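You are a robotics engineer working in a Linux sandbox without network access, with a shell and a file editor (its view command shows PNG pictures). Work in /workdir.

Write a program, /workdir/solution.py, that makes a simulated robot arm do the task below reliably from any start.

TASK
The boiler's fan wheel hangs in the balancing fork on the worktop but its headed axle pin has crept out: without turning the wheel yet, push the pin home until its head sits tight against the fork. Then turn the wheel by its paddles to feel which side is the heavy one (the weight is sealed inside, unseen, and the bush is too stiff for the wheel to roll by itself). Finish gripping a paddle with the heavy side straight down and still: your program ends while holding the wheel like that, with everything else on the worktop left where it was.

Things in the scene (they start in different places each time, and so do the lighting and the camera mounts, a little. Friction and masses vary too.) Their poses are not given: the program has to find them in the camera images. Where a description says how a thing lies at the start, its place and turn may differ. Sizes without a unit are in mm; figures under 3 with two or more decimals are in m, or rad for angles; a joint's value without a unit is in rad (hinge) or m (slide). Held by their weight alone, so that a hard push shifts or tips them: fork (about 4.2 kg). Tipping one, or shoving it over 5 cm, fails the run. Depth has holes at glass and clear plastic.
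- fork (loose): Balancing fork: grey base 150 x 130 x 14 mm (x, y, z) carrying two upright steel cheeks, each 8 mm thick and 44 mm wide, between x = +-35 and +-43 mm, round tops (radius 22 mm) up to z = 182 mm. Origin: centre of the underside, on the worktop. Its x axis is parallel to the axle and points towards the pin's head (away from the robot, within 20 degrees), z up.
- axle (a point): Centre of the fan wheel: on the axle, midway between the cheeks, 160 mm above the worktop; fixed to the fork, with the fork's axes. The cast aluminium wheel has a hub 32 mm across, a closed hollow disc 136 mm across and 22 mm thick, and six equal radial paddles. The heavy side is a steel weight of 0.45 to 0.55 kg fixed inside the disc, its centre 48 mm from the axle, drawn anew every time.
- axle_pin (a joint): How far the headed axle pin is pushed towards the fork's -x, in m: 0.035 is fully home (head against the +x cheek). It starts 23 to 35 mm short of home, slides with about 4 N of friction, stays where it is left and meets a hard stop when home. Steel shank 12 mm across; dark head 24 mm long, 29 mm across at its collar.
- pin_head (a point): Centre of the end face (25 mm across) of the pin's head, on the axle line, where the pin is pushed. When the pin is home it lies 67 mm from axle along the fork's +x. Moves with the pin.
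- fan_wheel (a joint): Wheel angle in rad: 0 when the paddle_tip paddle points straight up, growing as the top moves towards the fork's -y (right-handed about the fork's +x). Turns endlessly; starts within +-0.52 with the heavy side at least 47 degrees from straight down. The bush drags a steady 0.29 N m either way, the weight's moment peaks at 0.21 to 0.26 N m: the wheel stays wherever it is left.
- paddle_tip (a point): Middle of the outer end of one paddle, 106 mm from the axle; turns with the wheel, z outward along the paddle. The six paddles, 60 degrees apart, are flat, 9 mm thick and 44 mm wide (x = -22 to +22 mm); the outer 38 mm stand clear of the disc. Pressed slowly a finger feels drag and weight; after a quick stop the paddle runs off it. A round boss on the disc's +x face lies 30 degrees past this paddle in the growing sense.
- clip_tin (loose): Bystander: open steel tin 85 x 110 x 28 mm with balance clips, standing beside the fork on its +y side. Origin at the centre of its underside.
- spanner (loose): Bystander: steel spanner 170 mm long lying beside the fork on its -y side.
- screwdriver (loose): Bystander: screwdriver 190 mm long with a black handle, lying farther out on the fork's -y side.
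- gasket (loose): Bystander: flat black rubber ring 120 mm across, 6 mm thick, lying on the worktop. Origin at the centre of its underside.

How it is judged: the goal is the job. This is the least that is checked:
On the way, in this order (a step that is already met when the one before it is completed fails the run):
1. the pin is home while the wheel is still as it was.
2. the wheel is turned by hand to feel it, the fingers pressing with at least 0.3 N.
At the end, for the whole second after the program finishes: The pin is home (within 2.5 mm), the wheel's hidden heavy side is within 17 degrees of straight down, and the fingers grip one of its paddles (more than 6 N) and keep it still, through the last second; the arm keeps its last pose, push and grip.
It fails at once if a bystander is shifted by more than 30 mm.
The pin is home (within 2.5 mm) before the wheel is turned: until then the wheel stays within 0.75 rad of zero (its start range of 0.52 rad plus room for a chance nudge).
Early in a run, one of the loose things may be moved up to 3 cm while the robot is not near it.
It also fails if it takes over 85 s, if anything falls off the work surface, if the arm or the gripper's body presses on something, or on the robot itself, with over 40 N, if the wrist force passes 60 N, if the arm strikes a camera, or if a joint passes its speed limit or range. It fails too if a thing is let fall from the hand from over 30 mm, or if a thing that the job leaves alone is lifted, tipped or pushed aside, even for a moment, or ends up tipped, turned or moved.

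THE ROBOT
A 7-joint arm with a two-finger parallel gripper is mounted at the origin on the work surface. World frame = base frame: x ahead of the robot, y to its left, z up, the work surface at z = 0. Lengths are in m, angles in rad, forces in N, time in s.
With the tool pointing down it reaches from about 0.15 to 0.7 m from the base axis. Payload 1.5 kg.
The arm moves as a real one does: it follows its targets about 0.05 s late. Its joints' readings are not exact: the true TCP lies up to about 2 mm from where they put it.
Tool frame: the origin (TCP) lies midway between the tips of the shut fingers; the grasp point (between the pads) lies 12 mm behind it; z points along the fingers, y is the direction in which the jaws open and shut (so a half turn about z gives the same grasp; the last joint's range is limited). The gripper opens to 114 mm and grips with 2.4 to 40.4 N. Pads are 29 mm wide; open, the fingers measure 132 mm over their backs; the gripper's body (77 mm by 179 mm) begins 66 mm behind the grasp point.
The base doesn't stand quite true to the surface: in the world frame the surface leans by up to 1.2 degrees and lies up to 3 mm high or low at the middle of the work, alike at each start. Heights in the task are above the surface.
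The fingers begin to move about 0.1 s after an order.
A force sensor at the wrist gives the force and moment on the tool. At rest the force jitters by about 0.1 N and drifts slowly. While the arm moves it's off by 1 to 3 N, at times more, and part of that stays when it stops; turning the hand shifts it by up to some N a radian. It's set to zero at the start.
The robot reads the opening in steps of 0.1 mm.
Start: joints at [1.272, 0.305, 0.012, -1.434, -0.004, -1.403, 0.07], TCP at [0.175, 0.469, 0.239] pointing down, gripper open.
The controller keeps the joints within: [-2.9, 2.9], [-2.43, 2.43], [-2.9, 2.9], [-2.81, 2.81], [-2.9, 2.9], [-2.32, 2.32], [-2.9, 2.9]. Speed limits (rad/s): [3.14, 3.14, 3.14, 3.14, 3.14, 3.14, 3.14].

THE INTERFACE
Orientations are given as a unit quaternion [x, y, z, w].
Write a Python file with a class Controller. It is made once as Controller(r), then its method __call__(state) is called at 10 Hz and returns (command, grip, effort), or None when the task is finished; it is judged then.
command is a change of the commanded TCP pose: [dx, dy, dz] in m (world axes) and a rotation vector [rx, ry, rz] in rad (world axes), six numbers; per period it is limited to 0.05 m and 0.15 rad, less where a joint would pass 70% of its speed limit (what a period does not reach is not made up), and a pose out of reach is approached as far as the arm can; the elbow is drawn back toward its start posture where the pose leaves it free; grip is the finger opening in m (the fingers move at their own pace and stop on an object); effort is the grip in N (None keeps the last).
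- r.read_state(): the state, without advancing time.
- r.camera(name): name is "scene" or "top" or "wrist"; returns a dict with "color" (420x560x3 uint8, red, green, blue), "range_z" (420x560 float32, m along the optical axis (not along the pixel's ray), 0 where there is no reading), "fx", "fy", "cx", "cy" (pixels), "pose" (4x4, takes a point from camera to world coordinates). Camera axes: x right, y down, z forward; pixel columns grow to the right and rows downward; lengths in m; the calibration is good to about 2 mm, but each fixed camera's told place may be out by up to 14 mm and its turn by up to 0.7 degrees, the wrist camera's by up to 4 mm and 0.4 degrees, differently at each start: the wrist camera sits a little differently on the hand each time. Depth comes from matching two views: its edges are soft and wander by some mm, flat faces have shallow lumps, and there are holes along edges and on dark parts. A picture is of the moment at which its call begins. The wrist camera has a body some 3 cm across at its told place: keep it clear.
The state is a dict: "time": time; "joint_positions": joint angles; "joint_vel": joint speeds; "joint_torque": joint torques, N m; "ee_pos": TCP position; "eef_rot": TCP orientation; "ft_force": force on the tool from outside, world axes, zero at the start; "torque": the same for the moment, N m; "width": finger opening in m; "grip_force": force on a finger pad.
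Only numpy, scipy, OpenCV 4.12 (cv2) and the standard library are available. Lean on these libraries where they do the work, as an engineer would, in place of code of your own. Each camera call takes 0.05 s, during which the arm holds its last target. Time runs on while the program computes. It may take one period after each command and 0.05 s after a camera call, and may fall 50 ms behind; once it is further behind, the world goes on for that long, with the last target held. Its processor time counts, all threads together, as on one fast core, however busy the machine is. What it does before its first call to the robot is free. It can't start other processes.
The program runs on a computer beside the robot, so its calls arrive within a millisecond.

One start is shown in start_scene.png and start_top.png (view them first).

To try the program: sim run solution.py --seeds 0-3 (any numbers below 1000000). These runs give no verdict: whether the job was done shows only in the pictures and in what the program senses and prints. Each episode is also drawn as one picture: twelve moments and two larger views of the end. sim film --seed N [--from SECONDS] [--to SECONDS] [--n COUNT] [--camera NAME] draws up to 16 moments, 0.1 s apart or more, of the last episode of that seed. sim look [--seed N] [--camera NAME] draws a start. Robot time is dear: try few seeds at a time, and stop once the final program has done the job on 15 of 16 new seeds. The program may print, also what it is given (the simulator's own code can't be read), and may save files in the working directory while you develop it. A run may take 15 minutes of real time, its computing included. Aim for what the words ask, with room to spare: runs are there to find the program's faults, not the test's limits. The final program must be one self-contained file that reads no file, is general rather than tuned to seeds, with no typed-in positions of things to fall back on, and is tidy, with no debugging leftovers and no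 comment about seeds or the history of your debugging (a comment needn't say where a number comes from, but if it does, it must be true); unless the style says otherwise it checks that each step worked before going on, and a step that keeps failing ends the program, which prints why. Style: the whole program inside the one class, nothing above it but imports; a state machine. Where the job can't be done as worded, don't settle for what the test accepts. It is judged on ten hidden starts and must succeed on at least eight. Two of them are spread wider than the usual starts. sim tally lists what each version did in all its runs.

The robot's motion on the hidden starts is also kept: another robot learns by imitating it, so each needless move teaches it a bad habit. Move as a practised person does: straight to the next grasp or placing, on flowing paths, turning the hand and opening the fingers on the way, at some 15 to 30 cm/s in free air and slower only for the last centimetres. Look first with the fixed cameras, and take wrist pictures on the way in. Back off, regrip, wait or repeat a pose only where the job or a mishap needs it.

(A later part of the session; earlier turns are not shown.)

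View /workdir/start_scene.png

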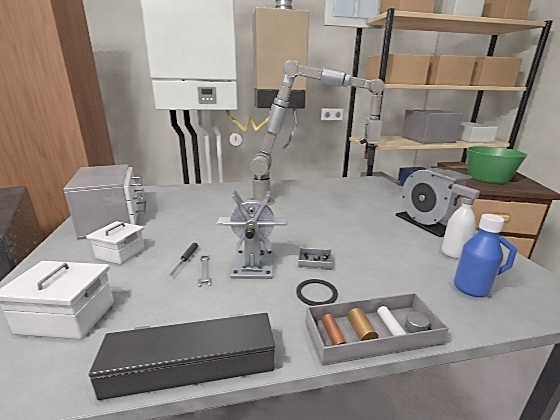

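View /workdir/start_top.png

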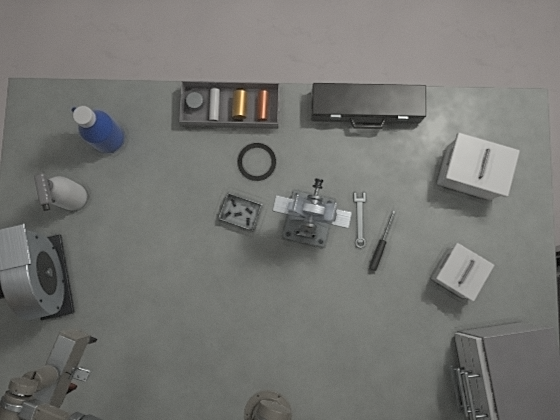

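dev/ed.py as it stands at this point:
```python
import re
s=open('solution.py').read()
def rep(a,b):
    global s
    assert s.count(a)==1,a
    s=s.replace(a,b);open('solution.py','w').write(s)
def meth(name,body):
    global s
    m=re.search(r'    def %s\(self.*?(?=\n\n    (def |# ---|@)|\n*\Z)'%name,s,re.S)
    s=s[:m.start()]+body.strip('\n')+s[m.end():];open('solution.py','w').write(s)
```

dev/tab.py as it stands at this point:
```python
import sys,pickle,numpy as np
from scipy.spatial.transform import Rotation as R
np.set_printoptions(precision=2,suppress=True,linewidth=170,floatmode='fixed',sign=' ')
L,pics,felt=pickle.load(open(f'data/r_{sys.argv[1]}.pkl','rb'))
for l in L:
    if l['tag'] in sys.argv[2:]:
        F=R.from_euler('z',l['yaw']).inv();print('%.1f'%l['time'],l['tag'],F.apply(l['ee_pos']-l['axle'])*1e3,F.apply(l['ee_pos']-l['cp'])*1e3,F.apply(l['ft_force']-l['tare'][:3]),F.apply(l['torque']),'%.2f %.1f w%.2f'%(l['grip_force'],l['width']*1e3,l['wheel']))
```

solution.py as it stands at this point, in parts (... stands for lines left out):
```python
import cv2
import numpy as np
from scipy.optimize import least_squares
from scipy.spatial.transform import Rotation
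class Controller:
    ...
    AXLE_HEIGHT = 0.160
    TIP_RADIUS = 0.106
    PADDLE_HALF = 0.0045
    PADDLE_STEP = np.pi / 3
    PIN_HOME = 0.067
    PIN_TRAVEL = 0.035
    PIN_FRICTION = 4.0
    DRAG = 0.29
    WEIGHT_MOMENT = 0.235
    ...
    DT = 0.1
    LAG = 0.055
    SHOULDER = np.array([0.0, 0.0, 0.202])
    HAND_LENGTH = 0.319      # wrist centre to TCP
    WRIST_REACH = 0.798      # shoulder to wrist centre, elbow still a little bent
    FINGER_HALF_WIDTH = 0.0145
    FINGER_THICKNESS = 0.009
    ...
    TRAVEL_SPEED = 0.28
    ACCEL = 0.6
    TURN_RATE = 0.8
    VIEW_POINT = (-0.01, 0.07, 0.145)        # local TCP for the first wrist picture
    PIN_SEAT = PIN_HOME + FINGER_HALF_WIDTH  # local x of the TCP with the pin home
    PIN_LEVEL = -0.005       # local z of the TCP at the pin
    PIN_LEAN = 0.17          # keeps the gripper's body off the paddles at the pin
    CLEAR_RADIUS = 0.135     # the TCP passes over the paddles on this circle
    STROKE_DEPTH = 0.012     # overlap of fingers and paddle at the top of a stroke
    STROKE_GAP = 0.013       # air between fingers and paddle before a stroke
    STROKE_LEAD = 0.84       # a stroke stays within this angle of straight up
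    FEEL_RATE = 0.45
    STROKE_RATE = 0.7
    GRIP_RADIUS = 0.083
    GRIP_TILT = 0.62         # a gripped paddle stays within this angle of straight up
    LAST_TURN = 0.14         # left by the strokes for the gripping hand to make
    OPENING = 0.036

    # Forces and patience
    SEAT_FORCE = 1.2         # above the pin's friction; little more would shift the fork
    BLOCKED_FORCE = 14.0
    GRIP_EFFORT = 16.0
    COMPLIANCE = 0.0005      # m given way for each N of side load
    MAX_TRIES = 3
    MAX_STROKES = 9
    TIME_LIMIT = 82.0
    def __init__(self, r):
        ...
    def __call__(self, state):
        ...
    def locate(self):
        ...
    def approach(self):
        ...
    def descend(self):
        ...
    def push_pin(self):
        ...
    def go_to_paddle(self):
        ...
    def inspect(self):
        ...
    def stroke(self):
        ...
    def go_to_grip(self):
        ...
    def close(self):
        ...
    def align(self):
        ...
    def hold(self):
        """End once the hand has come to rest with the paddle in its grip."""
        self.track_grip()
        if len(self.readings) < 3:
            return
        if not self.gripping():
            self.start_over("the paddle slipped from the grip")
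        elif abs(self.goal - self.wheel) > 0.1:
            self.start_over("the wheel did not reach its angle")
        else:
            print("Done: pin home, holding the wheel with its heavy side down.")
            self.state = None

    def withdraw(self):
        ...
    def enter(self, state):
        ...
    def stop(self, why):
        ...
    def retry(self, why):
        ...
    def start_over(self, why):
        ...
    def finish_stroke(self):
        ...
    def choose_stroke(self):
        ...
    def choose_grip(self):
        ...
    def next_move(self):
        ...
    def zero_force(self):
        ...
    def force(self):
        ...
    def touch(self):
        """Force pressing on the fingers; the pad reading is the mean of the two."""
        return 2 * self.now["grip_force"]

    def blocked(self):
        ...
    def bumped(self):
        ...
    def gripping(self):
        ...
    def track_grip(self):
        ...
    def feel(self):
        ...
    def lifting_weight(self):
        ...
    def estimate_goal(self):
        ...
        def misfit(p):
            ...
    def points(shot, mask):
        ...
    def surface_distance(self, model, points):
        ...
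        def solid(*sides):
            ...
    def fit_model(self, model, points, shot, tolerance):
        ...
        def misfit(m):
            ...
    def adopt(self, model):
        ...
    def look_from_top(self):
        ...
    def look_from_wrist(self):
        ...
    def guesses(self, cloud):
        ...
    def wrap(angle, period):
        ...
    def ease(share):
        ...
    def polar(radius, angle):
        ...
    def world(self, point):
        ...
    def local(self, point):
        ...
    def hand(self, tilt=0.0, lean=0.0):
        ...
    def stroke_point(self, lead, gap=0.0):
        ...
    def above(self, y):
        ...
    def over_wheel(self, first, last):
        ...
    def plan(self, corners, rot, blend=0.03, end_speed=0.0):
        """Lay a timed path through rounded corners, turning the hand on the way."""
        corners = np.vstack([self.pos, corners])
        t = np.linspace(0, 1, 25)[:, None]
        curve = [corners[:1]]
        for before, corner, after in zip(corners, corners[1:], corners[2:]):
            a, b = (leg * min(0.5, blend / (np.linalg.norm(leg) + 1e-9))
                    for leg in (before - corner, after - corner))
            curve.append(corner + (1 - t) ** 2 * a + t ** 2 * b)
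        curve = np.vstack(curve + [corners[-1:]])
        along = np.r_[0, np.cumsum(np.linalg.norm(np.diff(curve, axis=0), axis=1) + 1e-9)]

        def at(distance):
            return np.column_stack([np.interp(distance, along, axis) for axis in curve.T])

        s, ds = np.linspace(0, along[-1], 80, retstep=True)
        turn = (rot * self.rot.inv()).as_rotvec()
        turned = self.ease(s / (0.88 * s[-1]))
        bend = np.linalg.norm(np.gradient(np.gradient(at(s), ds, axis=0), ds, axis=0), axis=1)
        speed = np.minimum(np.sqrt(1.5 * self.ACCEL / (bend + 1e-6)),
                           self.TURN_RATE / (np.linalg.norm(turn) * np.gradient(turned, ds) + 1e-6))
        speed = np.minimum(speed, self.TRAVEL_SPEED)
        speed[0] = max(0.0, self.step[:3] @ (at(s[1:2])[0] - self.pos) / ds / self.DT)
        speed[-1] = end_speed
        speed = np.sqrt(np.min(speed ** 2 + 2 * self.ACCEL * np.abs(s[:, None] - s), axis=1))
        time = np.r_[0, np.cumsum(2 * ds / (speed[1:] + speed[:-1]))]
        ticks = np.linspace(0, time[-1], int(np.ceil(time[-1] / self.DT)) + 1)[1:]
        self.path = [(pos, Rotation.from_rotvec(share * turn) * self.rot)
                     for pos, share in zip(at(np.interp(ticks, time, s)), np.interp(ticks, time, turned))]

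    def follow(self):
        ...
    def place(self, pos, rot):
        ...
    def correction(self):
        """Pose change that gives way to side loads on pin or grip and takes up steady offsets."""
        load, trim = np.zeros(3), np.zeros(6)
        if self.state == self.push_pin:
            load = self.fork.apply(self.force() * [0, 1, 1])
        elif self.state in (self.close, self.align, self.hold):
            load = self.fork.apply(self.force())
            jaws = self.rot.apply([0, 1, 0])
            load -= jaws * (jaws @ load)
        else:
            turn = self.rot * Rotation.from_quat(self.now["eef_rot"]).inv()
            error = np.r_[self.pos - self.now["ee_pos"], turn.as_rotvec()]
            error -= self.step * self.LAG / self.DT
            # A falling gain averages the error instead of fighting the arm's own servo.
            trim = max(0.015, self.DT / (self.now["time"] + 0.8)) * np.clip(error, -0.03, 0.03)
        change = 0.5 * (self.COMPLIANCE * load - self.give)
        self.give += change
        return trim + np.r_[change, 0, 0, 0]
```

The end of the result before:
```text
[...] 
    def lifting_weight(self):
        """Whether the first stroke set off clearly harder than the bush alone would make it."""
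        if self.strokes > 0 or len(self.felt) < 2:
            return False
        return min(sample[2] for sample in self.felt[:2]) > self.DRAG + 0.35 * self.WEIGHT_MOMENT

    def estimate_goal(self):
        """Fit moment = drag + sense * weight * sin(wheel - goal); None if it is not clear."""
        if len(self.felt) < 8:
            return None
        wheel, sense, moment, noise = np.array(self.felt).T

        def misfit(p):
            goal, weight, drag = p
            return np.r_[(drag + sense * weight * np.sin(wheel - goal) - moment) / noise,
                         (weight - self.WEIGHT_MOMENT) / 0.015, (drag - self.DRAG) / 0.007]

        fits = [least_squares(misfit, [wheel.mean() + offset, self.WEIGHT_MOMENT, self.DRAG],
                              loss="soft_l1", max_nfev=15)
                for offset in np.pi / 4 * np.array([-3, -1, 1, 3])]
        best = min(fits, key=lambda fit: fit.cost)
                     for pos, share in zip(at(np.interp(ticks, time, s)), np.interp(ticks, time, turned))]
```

```bash
cd /workdir; PYTHONPATH=dev python3 - <<'E'
from ed import *
rep("the pad reading is the mean of the two.","the pad reading shows half of it.")
rep("""        self.path = [(pos, Rotation.from_rotvec(share * turn) * self.rot)
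                     for pos, share in zip(at(np.interp(ticks, time, s)), np.interp(ticks, time, turned))]
""","""        rots = Rotation.from_rotvec(np.outer(np.interp(ticks, time, turned), turn)) * self.rot
        self.path = list(zip(at(np.interp(ticks, time, s)), rots))
""")
rep("# a stroke stays within this angle of straight up","# a full stroke ends this far past straight up")
rep("# a gripped paddle stays within this angle of straight up","# a long gripped turn stays within this angle of straight up")
E
cat solution.py dev/wrap.py > dev/run.py; sim run dev/run.py --seeds 100-111 | grep -E "ran|peaks|goal|Done|Try|Giv|key|rror|fail"; python3 dev/an.py 12
```

View /workdir/pics/a.png

```text
seed 100: ran (20.75 s)
  peaks (forces smoothed over 0.04 s; joint_speed as a share of its limit): {'wrist_N': 8.26, 'joint_speed': 0.58}
      goal 2.102063454069408 wheel 0.839
      goal 2.0881646875757944 wheel 1.890
    Done: pin home, holding the wheel with its heavy side down.
    key 4144252
seed 101: ran (18.8 s)
  peaks (forces smoothed over 0.04 s; joint_speed as a share of its limit): {'wrist_N': 11.86, 'joint_speed': 0.38}
      goal 1.8416123999512723 wheel 1.895
    Done: pin home, holding the wheel with its heavy side down.
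    key 3973731
seed 102: ran (17.75 s, 0.05 s of it while the program computed)
  peaks (forces smoothed over 0.04 s; joint_speed as a share of its limit): {'wrist_N': 6.22, 'joint_speed': 0.3}
      goal 1.728604912239559 wheel 0.839
      goal 1.690739116097847 wheel 1.566
    Done: pin home, holding the wheel with its heavy side down.
    key 3998022
seed 103: ran (19.1 s)
  peaks (forces smoothed over 0.04 s; joint_speed as a share of its limit): {'wrist_N': 8.25, 'joint_speed': 0.3}
      goal -2.38139233227653 wheel -1.897
    Done: pin home, holding the wheel with its heavy side down.
    key 4049253
seed 104: ran (20.7 s, 0.05 s of it while the program computed)
  peaks (forces smoothed over 0.04 s; joint_speed as a share of its limit): {'wrist_N': 7.43, 'joint_speed': 0.45}
      goal 2.3403193849191553 wheel 0.841
      goal 2.3017137268317973 wheel 1.888
    Done: pin home, holding the wheel with its heavy side down.
    key 4180346
seed 105: ran (18.45 s, 0.05 s of it while the program computed)
  peaks (forces smoothed over 0.04 s; joint_speed as a share of its limit): {'wrist_N': 8.56, 'joint_speed': 0.34}
      goal 1.79299819781542 wheel 0.846
      goal 1.757173469929731 wheel 1.634
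    Done: pin home, holding the wheel with its heavy side down.
    key 3961546
seed 106: ran (21.21 s, 0.06 s of it while the program computed)
  peaks (forces smoothed over 0.04 s; joint_speed as a share of its limit): {'wrist_N': 8.8, 'joint_speed': 0.56}
      goal -2.5642523619747593 wheel -0.841
      goal -2.504802418428587 wheel -1.873
    Done: pin home, holding the wheel with its heavy side down.
    key 3925753
seed 107: ran (21.8 s, 0.05 s of it while the program computed)
  peaks (forces smoothed over 0.04 s; joint_speed as a share of its limit): {'wrist_N': 6.12, 'joint_speed': 0.47}
      goal -2.8935332654097428 wheel -1.893
      goal -2.835659123632569 wheel -2.769
    Done: pin home, holding the wheel with its heavy side down.
    key 3877740
seed 108: ran (22.22 s, 0.07 s of it while the program computed)
  peaks (forces smoothed over 0.04 s; joint_speed as a share of its limit): {'wrist_N': 17.16, 'joint_speed': 0.7}
      goal 3.2375774496298693 wheel 0.842
      goal 3.241281871945225 wheel 1.851
      goal 3.217928228732339 wheel 2.945
    Done: pin home, holding the wheel with its heavy side down.
    key 4187135
seed 109: ran (19.9 s, 0.05 s of it while the program computed)
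  peaks (forces smoothed over 0.04 s; joint_speed as a share of its limit): {'wrist_N': 8.19, 'joint_speed': 0.49}
      goal -1.9361738561631885 wheel -0.858
      goal -1.8919170726901027 wheel -1.817
    Done: pin home, holding the wheel with its heavy side down.
    key 4017668
seed 110: ran (16.71 s, 0.06 s of it while the program computed)
  peaks (forces smoothed over 0.04 s; joint_speed as a share of its limit): {'wrist_N': 6.57, 'joint_speed': 0.42}
      goal -1.6560737409855832 wheel -0.862
    Done: pin home, holding the wheel with its heavy side down.
    key 3934989
seed 111: ran (18.8 s)
  peaks (forces smoothed over 0.04 s; joint_speed as a share of its limit): {'wrist_N': 5.98, 'joint_speed': 0.46}
      goal 2.089828029730448 wheel 0.840
      goal 2.0620119264249985 wheel 1.890
    Done: pin home, holding the wheel with its heavy side down.
    key 4275597
3998022 r0.442 | used +0.3deg A0.234 D0.291 | free +1.5deg A0.240 D0.297 | wrist +0.4deg A0.230 D0.291 | seat 78.7 5.5N shift 0.3 q4 -0.97 q6 -1.71 grip 16.1 [5.7, 4.1, 5.4, 3.4, 7.1, 4.0, 5.2]
3973731 r0.486 | used +0.4deg A0.227 D0.292 | free -1.0deg A0.220 D0.284 | wrist -2.0deg A0.229 D0.292 | seat 82.1 6.1N shift 0.8 q4 -0.80 q6 -1.78 grip 16.0 [6.7, 5.7, 7.1, 3.5, 2.0, 6.0, 10.7]
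4049253 r0.434 | used +1.2deg A0.236 D0.287 | free +3.3deg A0.213 D0.265 | wrist -0.6deg A0.228 D0.290 | seat 82.5 6.0N shift 1.7 q4 -1.01 q6 -1.71 grip 16.0 [6.6, 6.0, 6.5, 2.4, 2.1, 3.6, 4.6]
4144252 r0.593 | used +0.6deg A0.243 D0.287 | free +0.6deg A0.245 D0.288 | wrist -1.5deg A0.252 D0.289 | seat 83.0 5.9N shift 0.6 q4 -0.35 q6 -1.93 grip 16.0 [7.9, 7.6, 8.1, 2.2, 1.2, 3.0, 2.1]
3961546 r0.501 | used +2.3deg A0.232 D0.292 | free +3.2deg A0.236 D0.298 | wrist -0.4deg A0.259 D0.292 | seat 79.4 6.1N shift 0.4 q4 -0.68 q6 -1.84 grip 16.1 [6.3, 3.0, 6.9, 2.7, 9.5, 3.7, 8.4]
4180346 r0.546 | used +0.3deg A0.229 D0.292 | free -0.1deg A0.223 D0.287 | wrist -3.2deg A0.238 D0.287 | seat 82.6 6.2N shift 0.5 q4 -0.35 q6 -2.00 grip 16.0 [6.0, 5.6, 6.7, 2.0, 1.1, 4.8, 4.2]
3925753 r0.620 | used -0.2deg A0.221 D0.294 | free +0.4deg A0.204 D0.281 | wrist -5.7deg A0.225 D0.292 | seat 80.4 6.2N shift 0.8 q4 -0.35 q6 -1.90 grip 16.0 [7.4, 5.4, 7.0, 3.0, 1.0, 9.7, 3.1]
3877740 r0.531 | used -1.6deg A0.259 D0.303 | free -3.2deg A0.290 D0.329 | wrist -2.6deg A0.265 D0.303 | seat 80.2 5.8N shift 0.9 q4 -0.52 q6 -1.90 grip 16.2 [6.5, 5.2, 6.5, 2.3, 3.4, 3.0, 4.5]
3934989 r0.525 | used +0.3deg A0.236 D0.290 | free +0.4deg A0.234 D0.288 | wrist -4.9deg A0.240 D0.287 | seat 82.3 6.3N shift 0.4 q4 -0.51 q6 -1.93 grip 16.0 [6.8, 2.8, 6.8, 1.7, 0.7, 4.3, 4.2]
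4017668 r0.623 | used +1.6deg A0.233 D0.291 | free +0.6deg A0.238 D0.297 | wrist -4.3deg A0.223 D0.293 | seat 78.7 6.4N shift 0.7 q4 -0.35 q6 -1.91 grip 15.8 [7.5, 6.3, 7.4, 2.3, 2.7, 4.4, 5.1]
4187135 r0.582 | used +0.2deg A0.242 D0.289 | free +0.1deg A0.245 D0.291 | wrist -0.1deg A0.243 D0.297 | seat 82.8 5.8N shift 0.8 q4 -0.37 q6 -1.93 grip 16.0 [7.6, 4.5, 8.5, 2.7, 3.1, 6.3, 12.8]
4275597 r0.523 | used +0.6deg A0.249 D0.286 | free +0.8deg A0.253 D0.289 | wrist +2.6deg A0.236 D0.281 | seat 80.6 5.6N shift 0.6 q4 -0.57 q6 -1.89 grip 16.0 [5.9, 3.6, 6.3, 4.6, 1.1, 4.0, 2.6]
```

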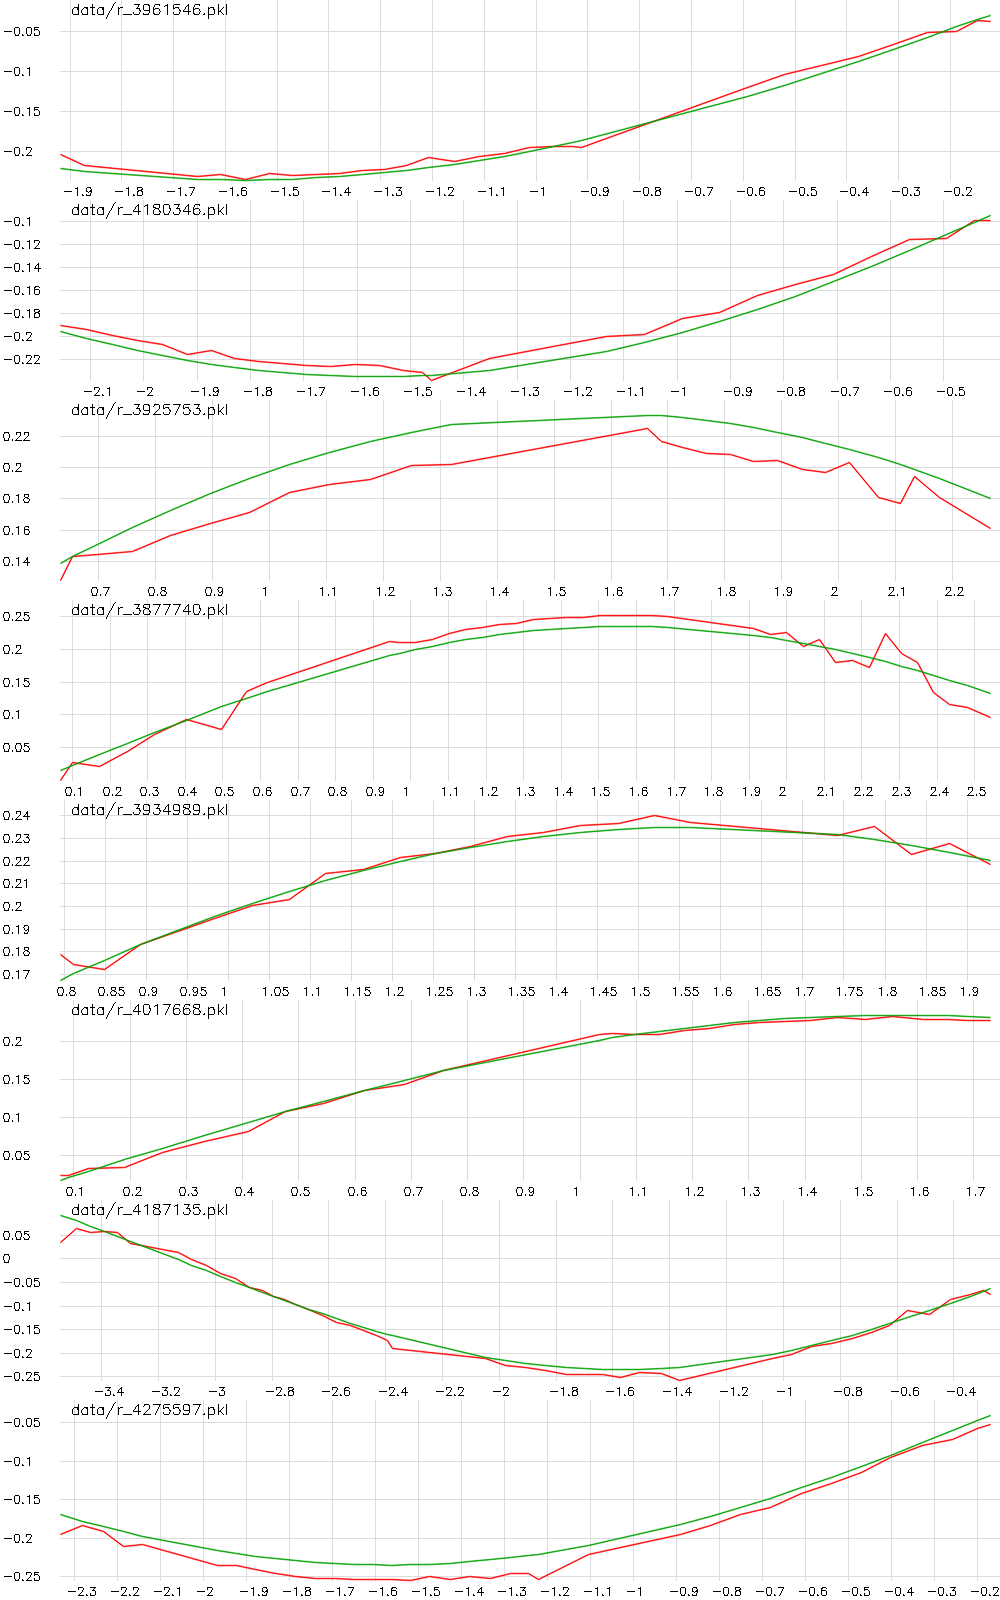

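```bash
cd /workdir; cat > dev/still.py <<'E'
import pickle,glob,os,numpy as np
from scipy.spatial.transform import Rotation as R
np.set_printoptions(precision=1,suppress=True,linewidth=170)
for fn in sorted(glob.glob('data/r_*'),key=os.path.getmtime)[-12:]:
    L,_,_=pickle.load(open(fn,'rb'));i=[k for k,l in enumerate(L) if l['tag']=='after'][0];A=L[i-1:];F=R.from_euler('z',A[0]['yaw']).inv()
    P=F.apply([l['ee_pos']-l['axle'] for l in A]);a=np.arctan2(-P[:,1],P[:,2])
    pp=F.apply([l['ee_pos']-l['axle'] for l in L if l['tag']=='push_pin' and l['grip_force']>.5])*1e3
    n=0;t=0
    for k,l in enumerate(L):
        n=n+1 if l['tag']==L[k-1]['tag'] else 0
        if l['tag'] in('descend','go_to_paddle','go_to_grip') and n>2:t=max(t,l['grip_force'])
    v=[abs(l['joint_vel']).max() for l in L];k=int(np.argmax(v))
    print(fn[7:-4],'drift %.2f deg rate %.3f'%(np.degrees(np.ptp(a)),abs(np.diff(a)).max()*10),'F',F.apply(A[0]['ft_force']),F.apply(A[-1]['ft_force']),'mingrip %.1f'%min(l['grip_force'] for l in A),'pin yz',pp[:,1:].min(0),pp[:,1:].max(0),'brush %.2f'%t,L[k]['tag'],'end %.1f'%A[0]['time'])
E
python3 dev/still.py
```

```text
3998022 drift 0.02 deg rate 0.001 F [-1.1 -1.7  0.1] [ 1.2 -4.  -3. ] mingrip 16.1 pin yz [ 3.6 -5.2] [ 3.8 -5.1] brush 0.00 descend end 15.2
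3973731 drift 0.09 deg rate 0.014 F [0.1 0.1 1.7] [ 3.8 -2.9 -9.2] mingrip 16.0 pin yz [ 2.1 -6.6] [ 2.3 -6.1] brush 0.00 descend end 16.3
4049253 drift 0.05 deg rate 0.007 F [ 1.5 -0.8  0.7] [ 2.2 -1.3 -3.9] mingrip 16.0 pin yz [ 2.1 -5.7] [ 2.2 -5.3] brush 0.00 descend end 16.6
4144252 drift 0.01 deg rate 0.001 F [0.1 0.2 1.1] [ 0.4 -0.4 -1.1] mingrip 16.0 pin yz [  0.9 -11.3] [ 1.2 -8.4] brush 0.00 descend end 18.2
3961546 drift 0.50 deg rate 0.019 F [-0.7  2.8 -0.2] [ 4.   3.9 -5.9] mingrip 16.0 pin yz [ 3.  -6.2] [ 3.2 -5.9] brush 0.00 descend end 15.9
4180346 drift 0.03 deg rate 0.002 F [0.3 0.  1.3] [ 0.4  0.2 -4. ] mingrip 16.0 pin yz [ 1.3 -4.3] [ 1.6 -4. ] brush 0.00 descend end 18.2
3925753 drift 0.10 deg rate 0.006 F [ 0.6 -2.3 -0.4] [-0.9 -3.5 -0.2] mingrip 16.0 pin yz [ 2.1 -7.9] [ 2.3 -7.2] brush 0.00 go_to_paddle end 18.7
3877740 drift 0.02 deg rate 0.001 F [ 0.6  1.  -0.7] [ 0.5  4.  -1.6] mingrip 16.1 pin yz [ 1.9 -5.5] [ 2.1 -5.2] brush 0.00 descend end 19.3
3934989 drift 0.04 deg rate 0.002 F [-0.8 -2.5  2.7] [-0.1 -3.4  2.7] mingrip 16.0 pin yz [ 1.  -4.6] [ 1.2 -4.4] brush 0.00 descend end 14.2
4017668 drift 0.03 deg rate 0.003 F [ 1.5 -0.2  3.5] [3.9 2.8 2.5] mingrip 15.8 pin yz [ 2.9 -9.2] [ 4.4 -7.9] brush 0.00 descend end 17.4
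4187135 drift 0.02 deg rate 0.001 F [-0.4 -0.2  5.6] [  3.6  -0.9 -11.8] mingrip 16.0 pin yz [ 3.9 -8.6] [ 4.1 -7.4] brush 0.00 descend end 19.7
4275597 drift 0.01 deg rate 0.001 F [-0.6  0.4  1.7] [-0.7  1.5  2. ] mingrip 16.0 pin yz [ 2.5 -5.3] [ 2.6 -5.2] brush 0.00 descend end 16.3
```

```bash
cd /workdir; PYTHONPATH=dev python3 - <<'E'
from ed import *
rep('''        """End once the hand has come to rest with the paddle in its grip."""
        self.track_grip()
        if len(self.readings) < 3:
            return
''','''        """End once the load on the gripped paddle has settled, so that the arm stays at rest."""
        self.track_grip()
        steady = len(self.readings) >= 5 and np.ptp(self.readings[-5:], axis=0).max() < 0.9
        if not steady and len(self.readings) < 20:
            return
''')
E
cat solution.py dev/wrap.py > dev/run.py; for s in 101 108; do sim run dev/run.py --seeds $s | grep -E "ran|peaks|Done|Try|Giv|rror|fail"; done; python3 dev/still.py | tail -2; python3 dev/tab.py 4187135 align hold after
```

```text
seed 101: ran (20.0 s)
  peaks (forces smoothed over 0.04 s; joint_speed as a share of its limit): {'wrist_N': 7.28, 'joint_speed': 0.38}
    Done: pin home, holding the wheel with its heavy side down.
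seed 108: ran (23.02 s, 0.07 s of it while the program computed)
  peaks (forces smoothed over 0.04 s; joint_speed as a share of its limit): {'wrist_N': 7.73, 'joint_speed': 0.7}
    Done: pin home, holding the wheel with its heavy side down.
3973731 drift 0.00 deg rate 0.000 F [0.2 0.4 0.9] [-0.   0.5  0.9] mingrip 16.0 pin yz [ 2.1 -6.6] [ 2.3 -6.1] brush 0.00 descend end 17.5
4187135 drift 0.00 deg rate 0.001 F [ 0.8 -0.5  1. ] [ 1.  -0.7 -1.5] mingrip 16.0 pin yz [ 3.9 -8.6] [ 4.1 -7.4] brush 0.00 descend end 20.5
18.7 align [  0.28  15.09  82.18] [ 0.28 -0.17  0.59] [ 0.16 -0.56  6.31] [-0.21 -0.05  0.00] 15.98 9.0 w2.96
18.8 align [  0.26  15.23  82.11] [ 0.26  2.51  0.09] [ 0.29  0.83  5.45] [-0.40 -0.06  0.03] 16.20 9.1 w2.96
18.9 align [  0.26  12.03  82.66] [ 0.26  2.90  0.17] [ 0.86  0.60  4.64] [-0.35 -0.17  0.03] 16.13 9.0 w3.00
19.0 align [  0.28   8.02  83.18] [ 0.28  3.03  0.33] [ 0.51 -0.76  5.76] [-0.34 -0.15  0.02] 16.07 9.0 w3.05
19.1 align [  0.30   3.81  83.50] [ 0.30  2.98  0.50] [ 0.67  0.66  4.51] [-0.24 -0.16 -0.00] 16.05 9.0 w3.10
19.2 align [ 0.31 -0.22 83.60] [ 0.31  2.58  0.64] [-0.23  0.33  6.11] [-0.19 -0.16 -0.00] 16.03 9.0 w3.14
19.3 align [ 0.34 -4.04 83.52] [ 0.34  1.32  0.69] [-0.14  0.38  5.77] [ 0.23 -0.20  0.00] 16.00 9.0 w3.19
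19.4 align [ 0.35 -5.50 83.43] [ 0.35  0.83  0.67] [-0.33  0.79  5.37] [ 0.04 -0.12 -0.01] 16.01 9.0 w3.21
19.5 hold [ 0.35 -5.96 83.40] [ 0.35  0.36  0.64] [-0.03  0.63  5.10] [ 0.04 -0.14 -0.01] 16.01 9.0 w3.21
19.6 hold [ 0.35 -5.97 83.40] [ 0.35  0.36  0.64] [-0.19 -0.22  4.93] [-0.11 -0.12 -0.00] 16.00 9.0 w3.21
19.7 hold [ 0.35 -5.97 83.40] [ 0.35  0.36  0.64] [-0.43 -0.26  5.10] [-0.12 -0.12 -0.02] 16.01 9.0 w3.21
19.8 hold [ 0.35 -5.96 83.41] [ 0.35  0.37  0.65] [-0.32 -0.19  4.40] [-0.12 -0.12 -0.01] 16.01 9.0 w3.21
19.9 hold [ 0.35 -5.96 83.43] [ 0.35  0.37  0.67] [-0.40 -0.39  2.98] [-0.17 -0.10 -0.02] 16.01 9.0 w3.21
20.0 hold [ 0.35 -5.96 83.44] [ 0.35  0.37  0.68] [-0.27 -0.55  1.35] [-0.23 -0.09 -0.00] 16.01 9.0 w3.21
20.1 hold [ 0.36 -5.96 83.44] [ 0.36  0.37  0.68] [ 0.14 -0.56  1.36] [-0.25 -0.07  0.00] 16.01 9.0 w3.21
20.2 hold [ 0.37 -5.96 83.44] [ 0.37  0.37  0.69] [ 0.54 -0.53  1.12] [-0.25 -0.06  0.00] 16.01 9.0 w3.21
20.3 hold [ 0.37 -5.96 83.45] [ 0.37  0.37  0.69] [ 0.72 -0.62  0.75] [-0.26 -0.08  0.01] 16.01 9.0 w3.21
20.4 hold [ 0.37 -5.96 83.45] [ 0.37  0.37  0.69] [ 0.68 -0.48  0.73] [-0.26 -0.04 -0.01] 16.01 9.0 w3.21
20.5 hold [ 0.37 -5.96 83.45] [ 0.37  0.37  0.69] [ 0.78 -0.63  0.54] [-0.27 -0.03 -0.02] 16.01 9.0 w3.21
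20.6 after [ 0.37 -5.96 83.45] [ 0.37  0.37  0.69] [ 0.76 -0.67  0.30] [-0.26 -0.04 -0.01] 16.01 9.0 w3.21
20.7 after [ 0.37 -5.96 83.46] [ 0.37  0.37  0.70] [ 0.90 -0.60  0.05] [-0.28 -0.05 -0.01] 16.01 9.0 w3.21
20.8 after [ 0.37 -5.96 83.46] [ 0.37  0.37  0.70] [ 1.00 -0.67 -0.10] [-0.29 -0.05 -0.01] 16.01 9.0 w3.21
20.9 after [ 0.37 -5.96 83.46] [ 0.37  0.37  0.70] [ 0.94 -0.76 -0.34] [-0.28 -0.06 -0.01] 16.01 9.0 w3.21
21.0 after [ 0.37 -5.97 83.47] [ 0.37  0.36  0.71] [ 1.00 -0.70 -0.59] [-0.28 -0.07 -0.01] 16.01 9.0 w3.21
21.1 after [ 0.37 -5.97 83.47] [ 0.37  0.36  0.71] [ 1.00 -0.72 -0.71] [-0.28 -0.05 -0.00] 16.01 9.0 w3.21
21.2 after [ 0.37 -5.96 83.47] [ 0.37  0.37  0.71] [ 0.99 -0.76 -0.93] [-0.30 -0.06  0.01] 16.01 9.0 w3.21
21.3 after [ 0.37 -5.97 83.47] [ 0.37  0.36  0.71] [ 0.99 -0.76 -1.18] [-0.30 -0.07 -0.01] 16.01 9.0 w3.21
21.4 after [ 0.37 -5.96 83.47] [ 0.37  0.37  0.71] [ 1.05 -0.74 -1.37] [-0.31 -0.07 -0.01] 16.01 9.0 w3.21
21.5 after [ 0.37 -5.97 83.47] [ 0.37  0.36  0.72] [ 1.06 -0.66 -1.52] [-0.30 -0.07 -0.02] 16.01 9.0 w3.21
21.6 after [ 0.37 -5.97 83.48] [ 0.37  0.36  0.72] [ 1.11 -0.70 -1.78] [-0.30 -0.07 -0.02] 16.01 9.0 w3.21
21.7 after [ 0.37 -5.96 83.48] [ 0.37  0.37  0.72] [ 0.99 -0.79 -1.96] [-0.32 -0.09  0.00] 16.01 9.0 w3.21
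```

```bash
cd /workdir; sim run dev/run.py --seeds 200-211 > dev/final.txt; grep -E "ran|peaks|Done|Try|Giv|rror|fail" dev/final.txt; grep " pin 0.06" dev/final.txt | awk '{print $2}' | sort | sed -n '1p;$p'; python3 dev/an.py 12; python3 dev/still.py; sim run solution.py --seeds 212-215; sim tally; cp pics/film_*_215.png pics/b.png
```

View /workdir/pics/b.png

```text
seed 200: ran (22.31 s, 0.06 s of it while the program computed)
  peaks (forces smoothed over 0.04 s; joint_speed as a share of its limit): {'wrist_N': 6.71, 'joint_speed': 0.5}
    Done: pin home, holding the wheel with its heavy side down.
seed 201: ran (17.71 s, 0.11 s of it while the program computed)
  peaks (forces smoothed over 0.04 s; joint_speed as a share of its limit): {'wrist_N': 7.4, 'joint_speed': 0.41}
    Done: pin home, holding the wheel with its heavy side down.
seed 202: ran (21.15 s)
  peaks (forces smoothed over 0.04 s; joint_speed as a share of its limit): {'wrist_N': 7.04, 'joint_speed': 0.39}
    Done: pin home, holding the wheel with its heavy side down.
seed 203: ran (22.03 s, 0.08 s of it while the program computed)
  peaks (forces smoothed over 0.04 s; joint_speed as a share of its limit): {'wrist_N': 8.73, 'joint_speed': 0.55}
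    Done: pin home, holding the wheel with its heavy side down.
seed 204: ran (18.26 s, 0.06 s of it while the program computed)
  peaks (forces smoothed over 0.04 s; joint_speed as a share of its limit): {'wrist_N': 7.92, 'joint_speed': 0.44}
    Done: pin home, holding the wheel with its heavy side down.
seed 205: ran (23.35 s)
  peaks (forces smoothed over 0.04 s; joint_speed as a share of its limit): {'wrist_N': 7.25, 'joint_speed': 0.68}
    Done: pin home, holding the wheel with its heavy side down.
seed 206: ran (19.5 s)
  peaks (forces smoothed over 0.04 s; joint_speed as a share of its limit): {'wrist_N': 8.53, 'joint_speed': 0.68}
    Done: pin home, holding the wheel with its heavy side down.
seed 207: ran (19.1 s)
  peaks (forces smoothed over 0.04 s; joint_speed as a share of its limit): {'wrist_N': 6.34, 'joint_speed': 0.36}
    Done: pin home, holding the wheel with its heavy side down.
seed 208: ran (20.51 s, 0.06 s of it while the program computed)
  peaks (forces smoothed over 0.04 s; joint_speed as a share of its limit): {'wrist_N': 6.74, 'joint_speed': 0.36}
    Done: pin home, holding the wheel with its heavy side down.
seed 209: ran (22.2 s, 0.05 s of it while the program computed)
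  peaks (forces smoothed over 0.04 s; joint_speed as a share of its limit): {'wrist_N': 6.89, 'joint_speed': 0.4}
    Done: pin home, holding the wheel with its heavy side down.
seed 210: ran (22.3 s, 0.05 s of it while the program computed)
  peaks (forces smoothed over 0.04 s; joint_speed as a share of its limit): {'wrist_N': 7.35, 'joint_speed': 0.38}
    Done: pin home, holding the wheel with its heavy side down.
seed 211: ran (19.35 s, 0.05 s of it while the program computed)
  peaks (forces smoothed over 0.04 s; joint_speed as a share of its limit): {'wrist_N': 6.67, 'joint_speed': 0.42}
    Done: pin home, holding the wheel with its heavy side down.
0.06336189125530532
0.06580050563964267
4058876 r0.517 | used +0.3deg A0.235 D0.292 | free -2.1deg A0.249 D0.306 | wrist -1.4deg A0.221 D0.294 | seat 81.3 6.5N shift 1.3 q4 -0.58 q6 -1.89 grip 16.0 [6.3, 4.3, 7.0, 2.3, 5.9, 2.6, 3.0]
4042041 r0.435 | used +1.2deg A0.246 D0.293 | free +1.3deg A0.255 D0.299 | wrist -1.4deg A0.250 D0.291 | seat 83.3 6.3N shift 0.3 q4 -1.04 q6 -1.68 grip 16.0 [7.5, 3.9, 7.2, 2.7, 10.1, 4.0, 3.7]
4105526 r0.543 | used -0.8deg A0.227 D0.294 | free -0.8deg A0.226 D0.293 | wrist -2.2deg A0.242 D0.284 | seat 79.4 6.4N shift 0.5 q4 -0.36 q6 -1.99 grip 16.0 [6.8, 5.0, 7.2, 2.5, 1.8, 6.3, 4.1]
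4244581 r0.615 | used +1.8deg A0.228 D0.294 | free +1.7deg A0.230 D0.295 | wrist +7.0deg A0.235 D0.288 | seat 82.4 6.8N shift 1.1 q4 -0.35 q6 -1.92 grip 16.4 [7.9, 5.3, 8.2, 2.6, 2.0, 5.1, 6.9]
3924436 r0.522 | used -0.1deg A0.226 D0.293 | free -3.7deg A0.225 D0.300 | wrist -3.1deg A0.216 D0.295 | seat 80.0 6.2N shift 0.8 q4 -0.67 q6 -1.84 grip 16.0 [7.4, 6.4, 8.2, 1.8, 2.4, 5.1, 5.9]
4025026 r0.577 | used +1.0deg A0.244 D0.293 | free +3.4deg A0.266 D0.313 | wrist +1.0deg A0.266 D0.291 | seat 78.1 6.5N shift 0.5 q4 -0.35 q6 -1.95 grip 16.0 [7.8, 4.2, 8.6, 3.0, 3.4, 6.0, 3.0]
4140964 r0.480 | used +0.3deg A0.225 D0.294 | free +1.2deg A0.229 D0.299 | wrist -2.4deg A0.234 D0.291 | seat 78.0 6.0N shift 0.5 q4 -0.79 q6 -1.79 grip 16.2 [6.0, 4.2, 5.6, 3.3, 5.2, 5.6, 3.9]
4139963 r0.560 | used -0.1deg A0.211 D0.290 | free +0.2deg A0.207 D0.288 | wrist +0.3deg A0.216 D0.292 | seat 77.1 5.8N shift 0.6 q4 -0.34 q6 -1.98 grip 16.0 [6.7, 4.6, 7.8, 4.3, 0.5, 4.9, 3.5]
4250680 r0.504 | used +1.2deg A0.248 D0.285 | free -0.3deg A0.243 D0.278 | wrist +4.3deg A0.229 D0.292 | seat 79.6 6.3N shift 0.3 q4 -0.68 q6 -1.84 grip 16.0 [6.3, 5.8, 6.6, 4.4, 3.5, 5.7, 5.9]
3868815 r0.529 | used +0.0deg A0.238 D0.288 | free -0.4deg A0.234 D0.284 | wrist +1.6deg A0.235 D0.287 | seat 80.3 6.1N shift 0.5 q4 -0.52 q6 -1.91 grip 16.0 [6.5, 5.7, 7.1, 2.3, 2.6, 4.8, 2.1]
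4222409 r0.481 | used +0.6deg A0.230 D0.292 | free +0.7deg A0.228 D0.290 | wrist +7.3deg A0.230 D0.310 | seat 82.0 5.7N shift 0.5 q4 -0.81 q6 -1.77 grip 16.1 [7.2, 4.4, 7.7, 4.3, 1.4, 2.0, 5.6]
4039440 r0.515 | used -0.4deg A0.233 D0.289 | free -4.6deg A0.226 D0.273 | wrist -5.4deg A0.228 D0.290 | seat 79.5 6.1N shift 0.3 q4 -0.58 q6 -1.89 grip 16.0 [6.2, 6.5, 7.3, 3.7, 2.8, 4.5, 4.2]
4058876 drift 0.01 deg rate 0.001 F [ 1.2  0.  -1. ] [ 1.6  0.7 -2.9] mingrip 16.0 pin yz [ 2.5 -6. ] [ 2.7 -5.7] brush 0.00 descend end 15.2
4042041 drift 0.62 deg rate 0.036 F [1.3 0.2 1.3] [2.5 0.9 2.1] mingrip 16.0 pin yz [ 0.9 -6.4] [ 1.1 -6.1] brush 0.00 go_to_grip end 18.6
4105526 drift 0.31 deg rate 0.019 F [ 0.5 -2.3  0.1] [ 0.9 -4.1 -1.6] mingrip 16.0 pin yz [ 1.2 -4.3] [ 1.5 -4.1] brush 0.00 descend end 19.8
4244581 drift 0.81 deg rate 0.020 F [0.4 5.2 2.5] [-0.1  5.3  4.9] mingrip 16.2 pin yz [ 1.4 -9.5] [ 1.5 -7.2] brush 0.00 descend end 19.5
3924436 drift 0.00 deg rate 0.001 F [-0.8 -5.2  2.3] [-0.9 -5.3  2.4] mingrip 16.0 pin yz [ 0.5 -9. ] [ 1.  -8.4] brush 0.00 descend end 15.8
4025026 drift 0.01 deg rate 0.001 F [ 0.6 -1.6 -0.1] [ 1.7 -2.1 -1.2] mingrip 16.0 pin yz [  2.9 -10.6] [ 3.4 -7.8] brush 0.00 descend end 17.0
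4140964 drift 0.01 deg rate 0.001 F [-0.  -2.   1.4] [ 1.8 -3.5 -0.6] mingrip 16.2 pin yz [ 1.2 -4.9] [ 1.5 -4.6] brush 0.00 descend end 16.6
4139963 drift 0.02 deg rate 0.001 F [-0.2 -0.2  3.7] [ 1.6 -1.1 -1.1] mingrip 16.0 pin yz [ 2.2 -6.3] [ 2.3 -6. ] brush 0.00 descend end 20.9
4250680 drift 0.39 deg rate 0.031 F [-0.9  3.6 -1.6] [0.3 5.6 0.3] mingrip 16.0 pin yz [ 1.3 -6.4] [ 1.6 -6.1] brush 0.00 descend end 18.0
3868815 drift 0.02 deg rate 0.001 F [ 0.5 -0.4  1.6] [-1.3 -1.   0.7] mingrip 16.0 pin yz [ 2.3 -5.7] [ 2.4 -5.4] brush 0.00 descend end 19.7
4222409 drift 0.00 deg rate 0.000 F [0.  4.9 0.7] [-0.   4.8  0.6] mingrip 16.1 pin yz [ 2.1 -7.1] [ 2.2 -6.7] brush 0.00 descend end 19.8
4039440 drift 0.05 deg rate 0.007 F [ 0.1 -2.5  2.8] [ 0.  -3.9  0.9] mingrip 16.0 pin yz [ 1.9 -5.9] [ 2.3 -5.7] brush 0.00 descend end 16.9
seed 212: ran (15.2 s, 0.05 s of it while the program computed)
  peaks (forces smoothed over 0.04 s; joint_speed as a share of its limit): {'wrist_N': 7.7, 'joint_speed': 0.65}
  printed:
    Done: pin home, holding the wheel with its heavy side down.
seed 213: ran (18.45 s)
  peaks (forces smoothed over 0.04 s; joint_speed as a share of its limit): {'wrist_N': 6.67, 'joint_speed': 0.3}
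  printed:
    Done: pin home, holding the wheel with its heavy side down.
seed 214: ran (17.1 s)
  peaks (forces smoothed over 0.04 s; joint_speed as a share of its limit): {'wrist_N': 7.46, 'joint_speed': 0.65}
  printed:
    Done: pin home, holding the wheel with its heavy side down.
seed 215: ran (21.45 s)
  peaks (forces smoothed over 0.04 s; joint_speed as a share of its limit): {'wrist_N': 5.79, 'joint_speed': 0.45}
  printed:
    Done: pin home, holding the wheel with its heavy side down.
seed 212 drawn, picture: /workdir/pics/film_54_212.png
seed 213 drawn, picture: /workdir/pics/film_54_213.png
seed 214 drawn, picture: /workdir/pics/film_54_214.png
seed 215 drawn, picture: /workdir/pics/film_54_215.png
4 run
version 1, dev/cap.py: 6 runs, on seeds 0-5; peak wrist force 0 N, highest fall 0 mm, largest shift of a thing to be left alone 0 mm
version 2, dev/p1.py: 1 runs, on seeds 0; peak wrist force 6 N, highest fall 0 mm, largest shift of a thing to be left alone 0 mm
version 3, dev/run.py: 1 runs, on seeds 0; peak wrist force 10 N, highest fall 0 mm, largest shift of a thing to be left alone 0 mm
version 4, dev/run.py: 1 runs, on seeds 0; peak wrist force 9 N, highest fall 0 mm, largest shift of a thing to be left alone 0 mm
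version 5, dev/run.py: 4 runs, on seeds 1-4; peak wrist force 16 N, highest fall 0 mm, largest shift of a thing to be left alone 0 mm
version 6, dev/run.py: 4 runs, on seeds 5-8; peak wrist force 9 N, highest fall 0 mm, largest shift of a thing to be left alone 0 mm
version 7, dev/rev.py: 1 runs, on seeds 1; peak wrist force 8 N, highest fall 0 mm, largest shift of a thing to be left alone 0 mm
version 8, dev/flt.py: 1 runs, on seeds 7; peak wrist force 9 N, highest fall 0 mm, largest shift of a thing to be left alone 0 mm
version 9, dev/run.py: 5 runs, on seeds 9-13; peak wrist force 9 N, highest fall 0 mm, largest shift of a thing to be left alone 0 mm
version 10, dev/run.py: 12 runs, on seeds 100-111; peak wrist force 17 N, highest fall 0 mm, largest shift of a thing to be left alone 0 mm
version 11, dev/run.py: 14 runs, on seeds 101,108,200-211; peak wrist force 9 N, highest fall 0 mm, largest shift of a thing to be left alone 0 mm
version 12, solution.py as it stands: 4 runs, on seeds 212-215; peak wrist force 8 N, highest fall 0 mm, largest shift of a thing to be left alone 0 mm
```

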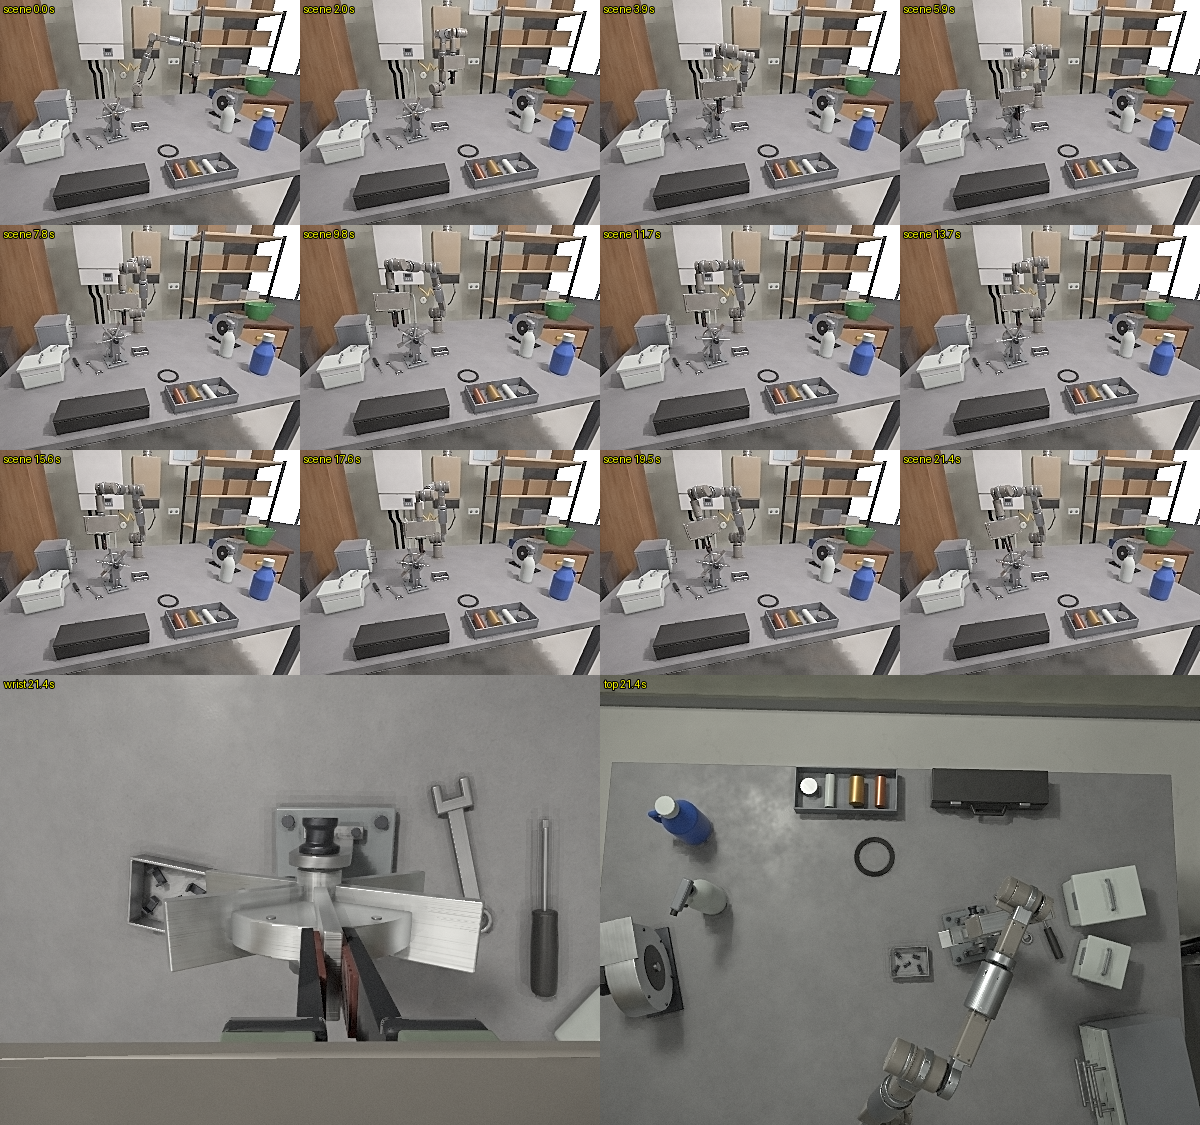

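```bash
cd /workdir; PYTHONPATH=dev python3 - <<'E'
from ed import *
rep('''            jaws = self.rot.apply([0, 1, 0])
            load -= jaws * (jaws @ load)
''','''            jaws = self.rot.apply([0, 1, 0])
            # Along the jaws: firm to turn the wheel, then extra soft so that it does not creep on.
            load += jaws * (jaws @ load) * (1 if self.state == self.hold else -1)
''')
E
cat solution.py dev/wrap.py > dev/run.py; grep -E "^seed.*ran|key" dev/final.txt | paste - - | grep -E "4042041|4244581|4250680" | awk '{print $2}' | tr -d : > dev/s.txt; for s in $(cat dev/s.txt); do sim run dev/run.py --seeds $s | grep -E "ran|peaks|Done|Try|Giv|rror|fail"; done; python3 dev/still.py | tail -3; python3 dev/an.py 3; python3 dev/tab.py 4244581 hold after
```

```text
seed 202: ran (21.25 s)
  peaks (forces smoothed over 0.04 s; joint_speed as a share of its limit): {'wrist_N': 7.04, 'joint_speed': 0.39}
    Done: pin home, holding the wheel with its heavy side down.
seed 203: ran (21.65 s)
  peaks (forces smoothed over 0.04 s; joint_speed as a share of its limit): {'wrist_N': 7.92, 'joint_speed': 0.56}
    Done: pin home, holding the wheel with its heavy side down.
seed 208: ran (21.15 s)
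  peaks (forces smoothed over 0.04 s; joint_speed as a share of its limit): {'wrist_N': 6.63, 'joint_speed': 0.35}
    Done: pin home, holding the wheel with its heavy side down.
4042041 drift 0.62 deg rate 0.031 F [1.4 0.3 1.5] [2.6 1.5 3.3] mingrip 15.9 pin yz [ 0.9 -6.4] [ 1.1 -6.1] brush 0.00 go_to_grip end 18.8
4244581 drift 0.10 deg rate 0.011 F [0.1 2.7 2.7] [ 1.8  5.  -5.3] mingrip 16.1 pin yz [ 1.7 -8. ] [ 1.8 -7.4] brush 0.00 descend end 19.1
4250680 drift 0.00 deg rate 0.001 F [-1.1  1.5  0.1] [-1.1  0.9 -2.2] mingrip 16.0 pin yz [ 0.6 -6.5] [ 0.9 -6.3] brush 0.00 descend end 18.6
4042041 r0.435 | used +0.9deg A0.246 D0.293 | free +1.0deg A0.255 D0.299 | wrist -1.7deg A0.250 D0.291 | seat 83.3 6.3N shift 0.3 q4 -1.04 q6 -1.68 grip 15.9 [7.5, 3.9, 7.2, 2.7, 10.1, 4.0, 4.7]
4244581 r0.616 | used +2.5deg A0.228 D0.294 | free +2.3deg A0.236 D0.301 | wrist +6.8deg A0.239 D0.287 | seat 82.2 5.7N shift 0.9 q4 -0.35 q6 -1.92 grip 16.1 [6.5, 5.8, 6.6, 2.4, 2.3, 5.2, 7.2]
4250680 r0.503 | used +1.6deg A0.246 D0.283 | free -3.2deg A0.225 D0.258 | wrist +0.9deg A0.229 D0.292 | seat 80.3 6.1N shift 1.0 q4 -0.69 q6 -1.84 grip 16.0 [6.5, 5.7, 6.9, 5.3, 4.6, 7.2, 2.4]
18.6 hold [  0.59 -42.84  68.85] [ 0.59  4.12  0.41] [-0.05  2.61  0.82] [-0.01  0.13 -0.45] 16.14 9.1 w2.65
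18.6 hold [  0.58 -42.88  68.81] [ 0.58  4.07  0.37] [-0.04  2.36  1.27] [ 0.01  0.11 -0.46] 16.15 9.1 w2.65
18.8 hold [  0.58 -42.89  68.80] [ 0.58  4.07  0.36] [ 0.02  1.98  2.04] [ 0.02  0.11 -0.45] 16.13 9.1 w2.65
18.9 hold [  0.57 -42.89  68.80] [ 0.57  4.07  0.36] [ 0.19  2.10  2.25] [ 0.07  0.04 -0.48] 16.12 9.1 w2.65
18.9 hold [  0.56 -42.91  68.78] [ 0.56  4.05  0.34] [ 0.30  2.41  2.45] [ 0.16  0.01 -0.52] 16.11 9.1 w2.65
19.1 hold [  0.55 -42.92  68.76] [ 0.55  4.03  0.32] [ 0.58  2.23  2.80] [ 0.19 -0.04 -0.53] 16.10 9.1 w2.65
19.1 hold [  0.55 -42.94  68.75] [ 0.55  4.02  0.31] [ 0.65  2.25  2.88] [ 0.21 -0.07 -0.55] 16.09 9.1 w2.65
19.2 after [  0.54 -42.95  68.74] [ 0.54  4.01  0.30] [ 0.59  2.27  3.00] [ 0.23 -0.10 -0.57] 16.09 9.1 w2.65
19.4 after [  0.54 -42.96  68.74] [ 0.54  3.99  0.30] [ 0.66  2.40  2.79] [ 0.25 -0.10 -0.56] 16.09 9.1 w2.65
19.4 after [  0.54 -42.97  68.73] [ 0.54  3.98  0.29] [ 0.60  2.60  2.71] [ 0.27 -0.11 -0.58] 16.09 9.1 w2.65
19.6 after [  0.54 -42.98  68.73] [ 0.54  3.98  0.29] [ 0.75  2.64  2.48] [ 0.26 -0.09 -0.57] 16.09 9.1 w2.65
19.6 after [  0.54 -43.00  68.75] [ 0.54  3.96  0.31] [ 0.97  3.11  0.87] [ 0.18 -0.11 -0.60] 16.09 9.1 w2.65
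19.8 after [  0.54 -43.01  68.76] [ 0.54  3.95  0.32] [ 0.90  3.30 -0.29] [ 0.11 -0.15 -0.61] 16.10 9.1 w2.65
19.9 after [  0.70 -43.12  68.77] [ 0.70  3.84  0.33] [ 1.51  3.69 -1.63] [ 0.08 -0.13 -0.58] 16.08 9.1 w2.65
19.9 after [  0.70 -43.12  68.79] [ 0.70  3.83  0.35] [ 1.38  4.00 -2.78] [-0.03 -0.12 -0.55] 16.08 9.1 w2.65
20.1 after [  0.70 -43.12  68.79] [ 0.70  3.83  0.35] [ 1.75  4.09 -3.53] [-0.07 -0.17 -0.57] 16.08 9.1 w2.65
20.1 after [  0.70 -43.13  68.80] [ 0.70  3.83  0.36] [ 2.05  4.26 -4.40] [-0.11 -0.19 -0.59] 16.08 9.1 w2.65
20.2 after [  0.70 -43.13  68.81] [ 0.70  3.82  0.37] [ 2.45  4.54 -4.96] [-0.11 -0.24 -0.63] 16.08 9.1 w2.65
20.4 after [  0.70 -43.13  68.81] [ 0.70  3.83  0.37] [ 2.40  4.58 -5.08] [-0.13 -0.24 -0.64] 16.08 9.1 w2.65
```

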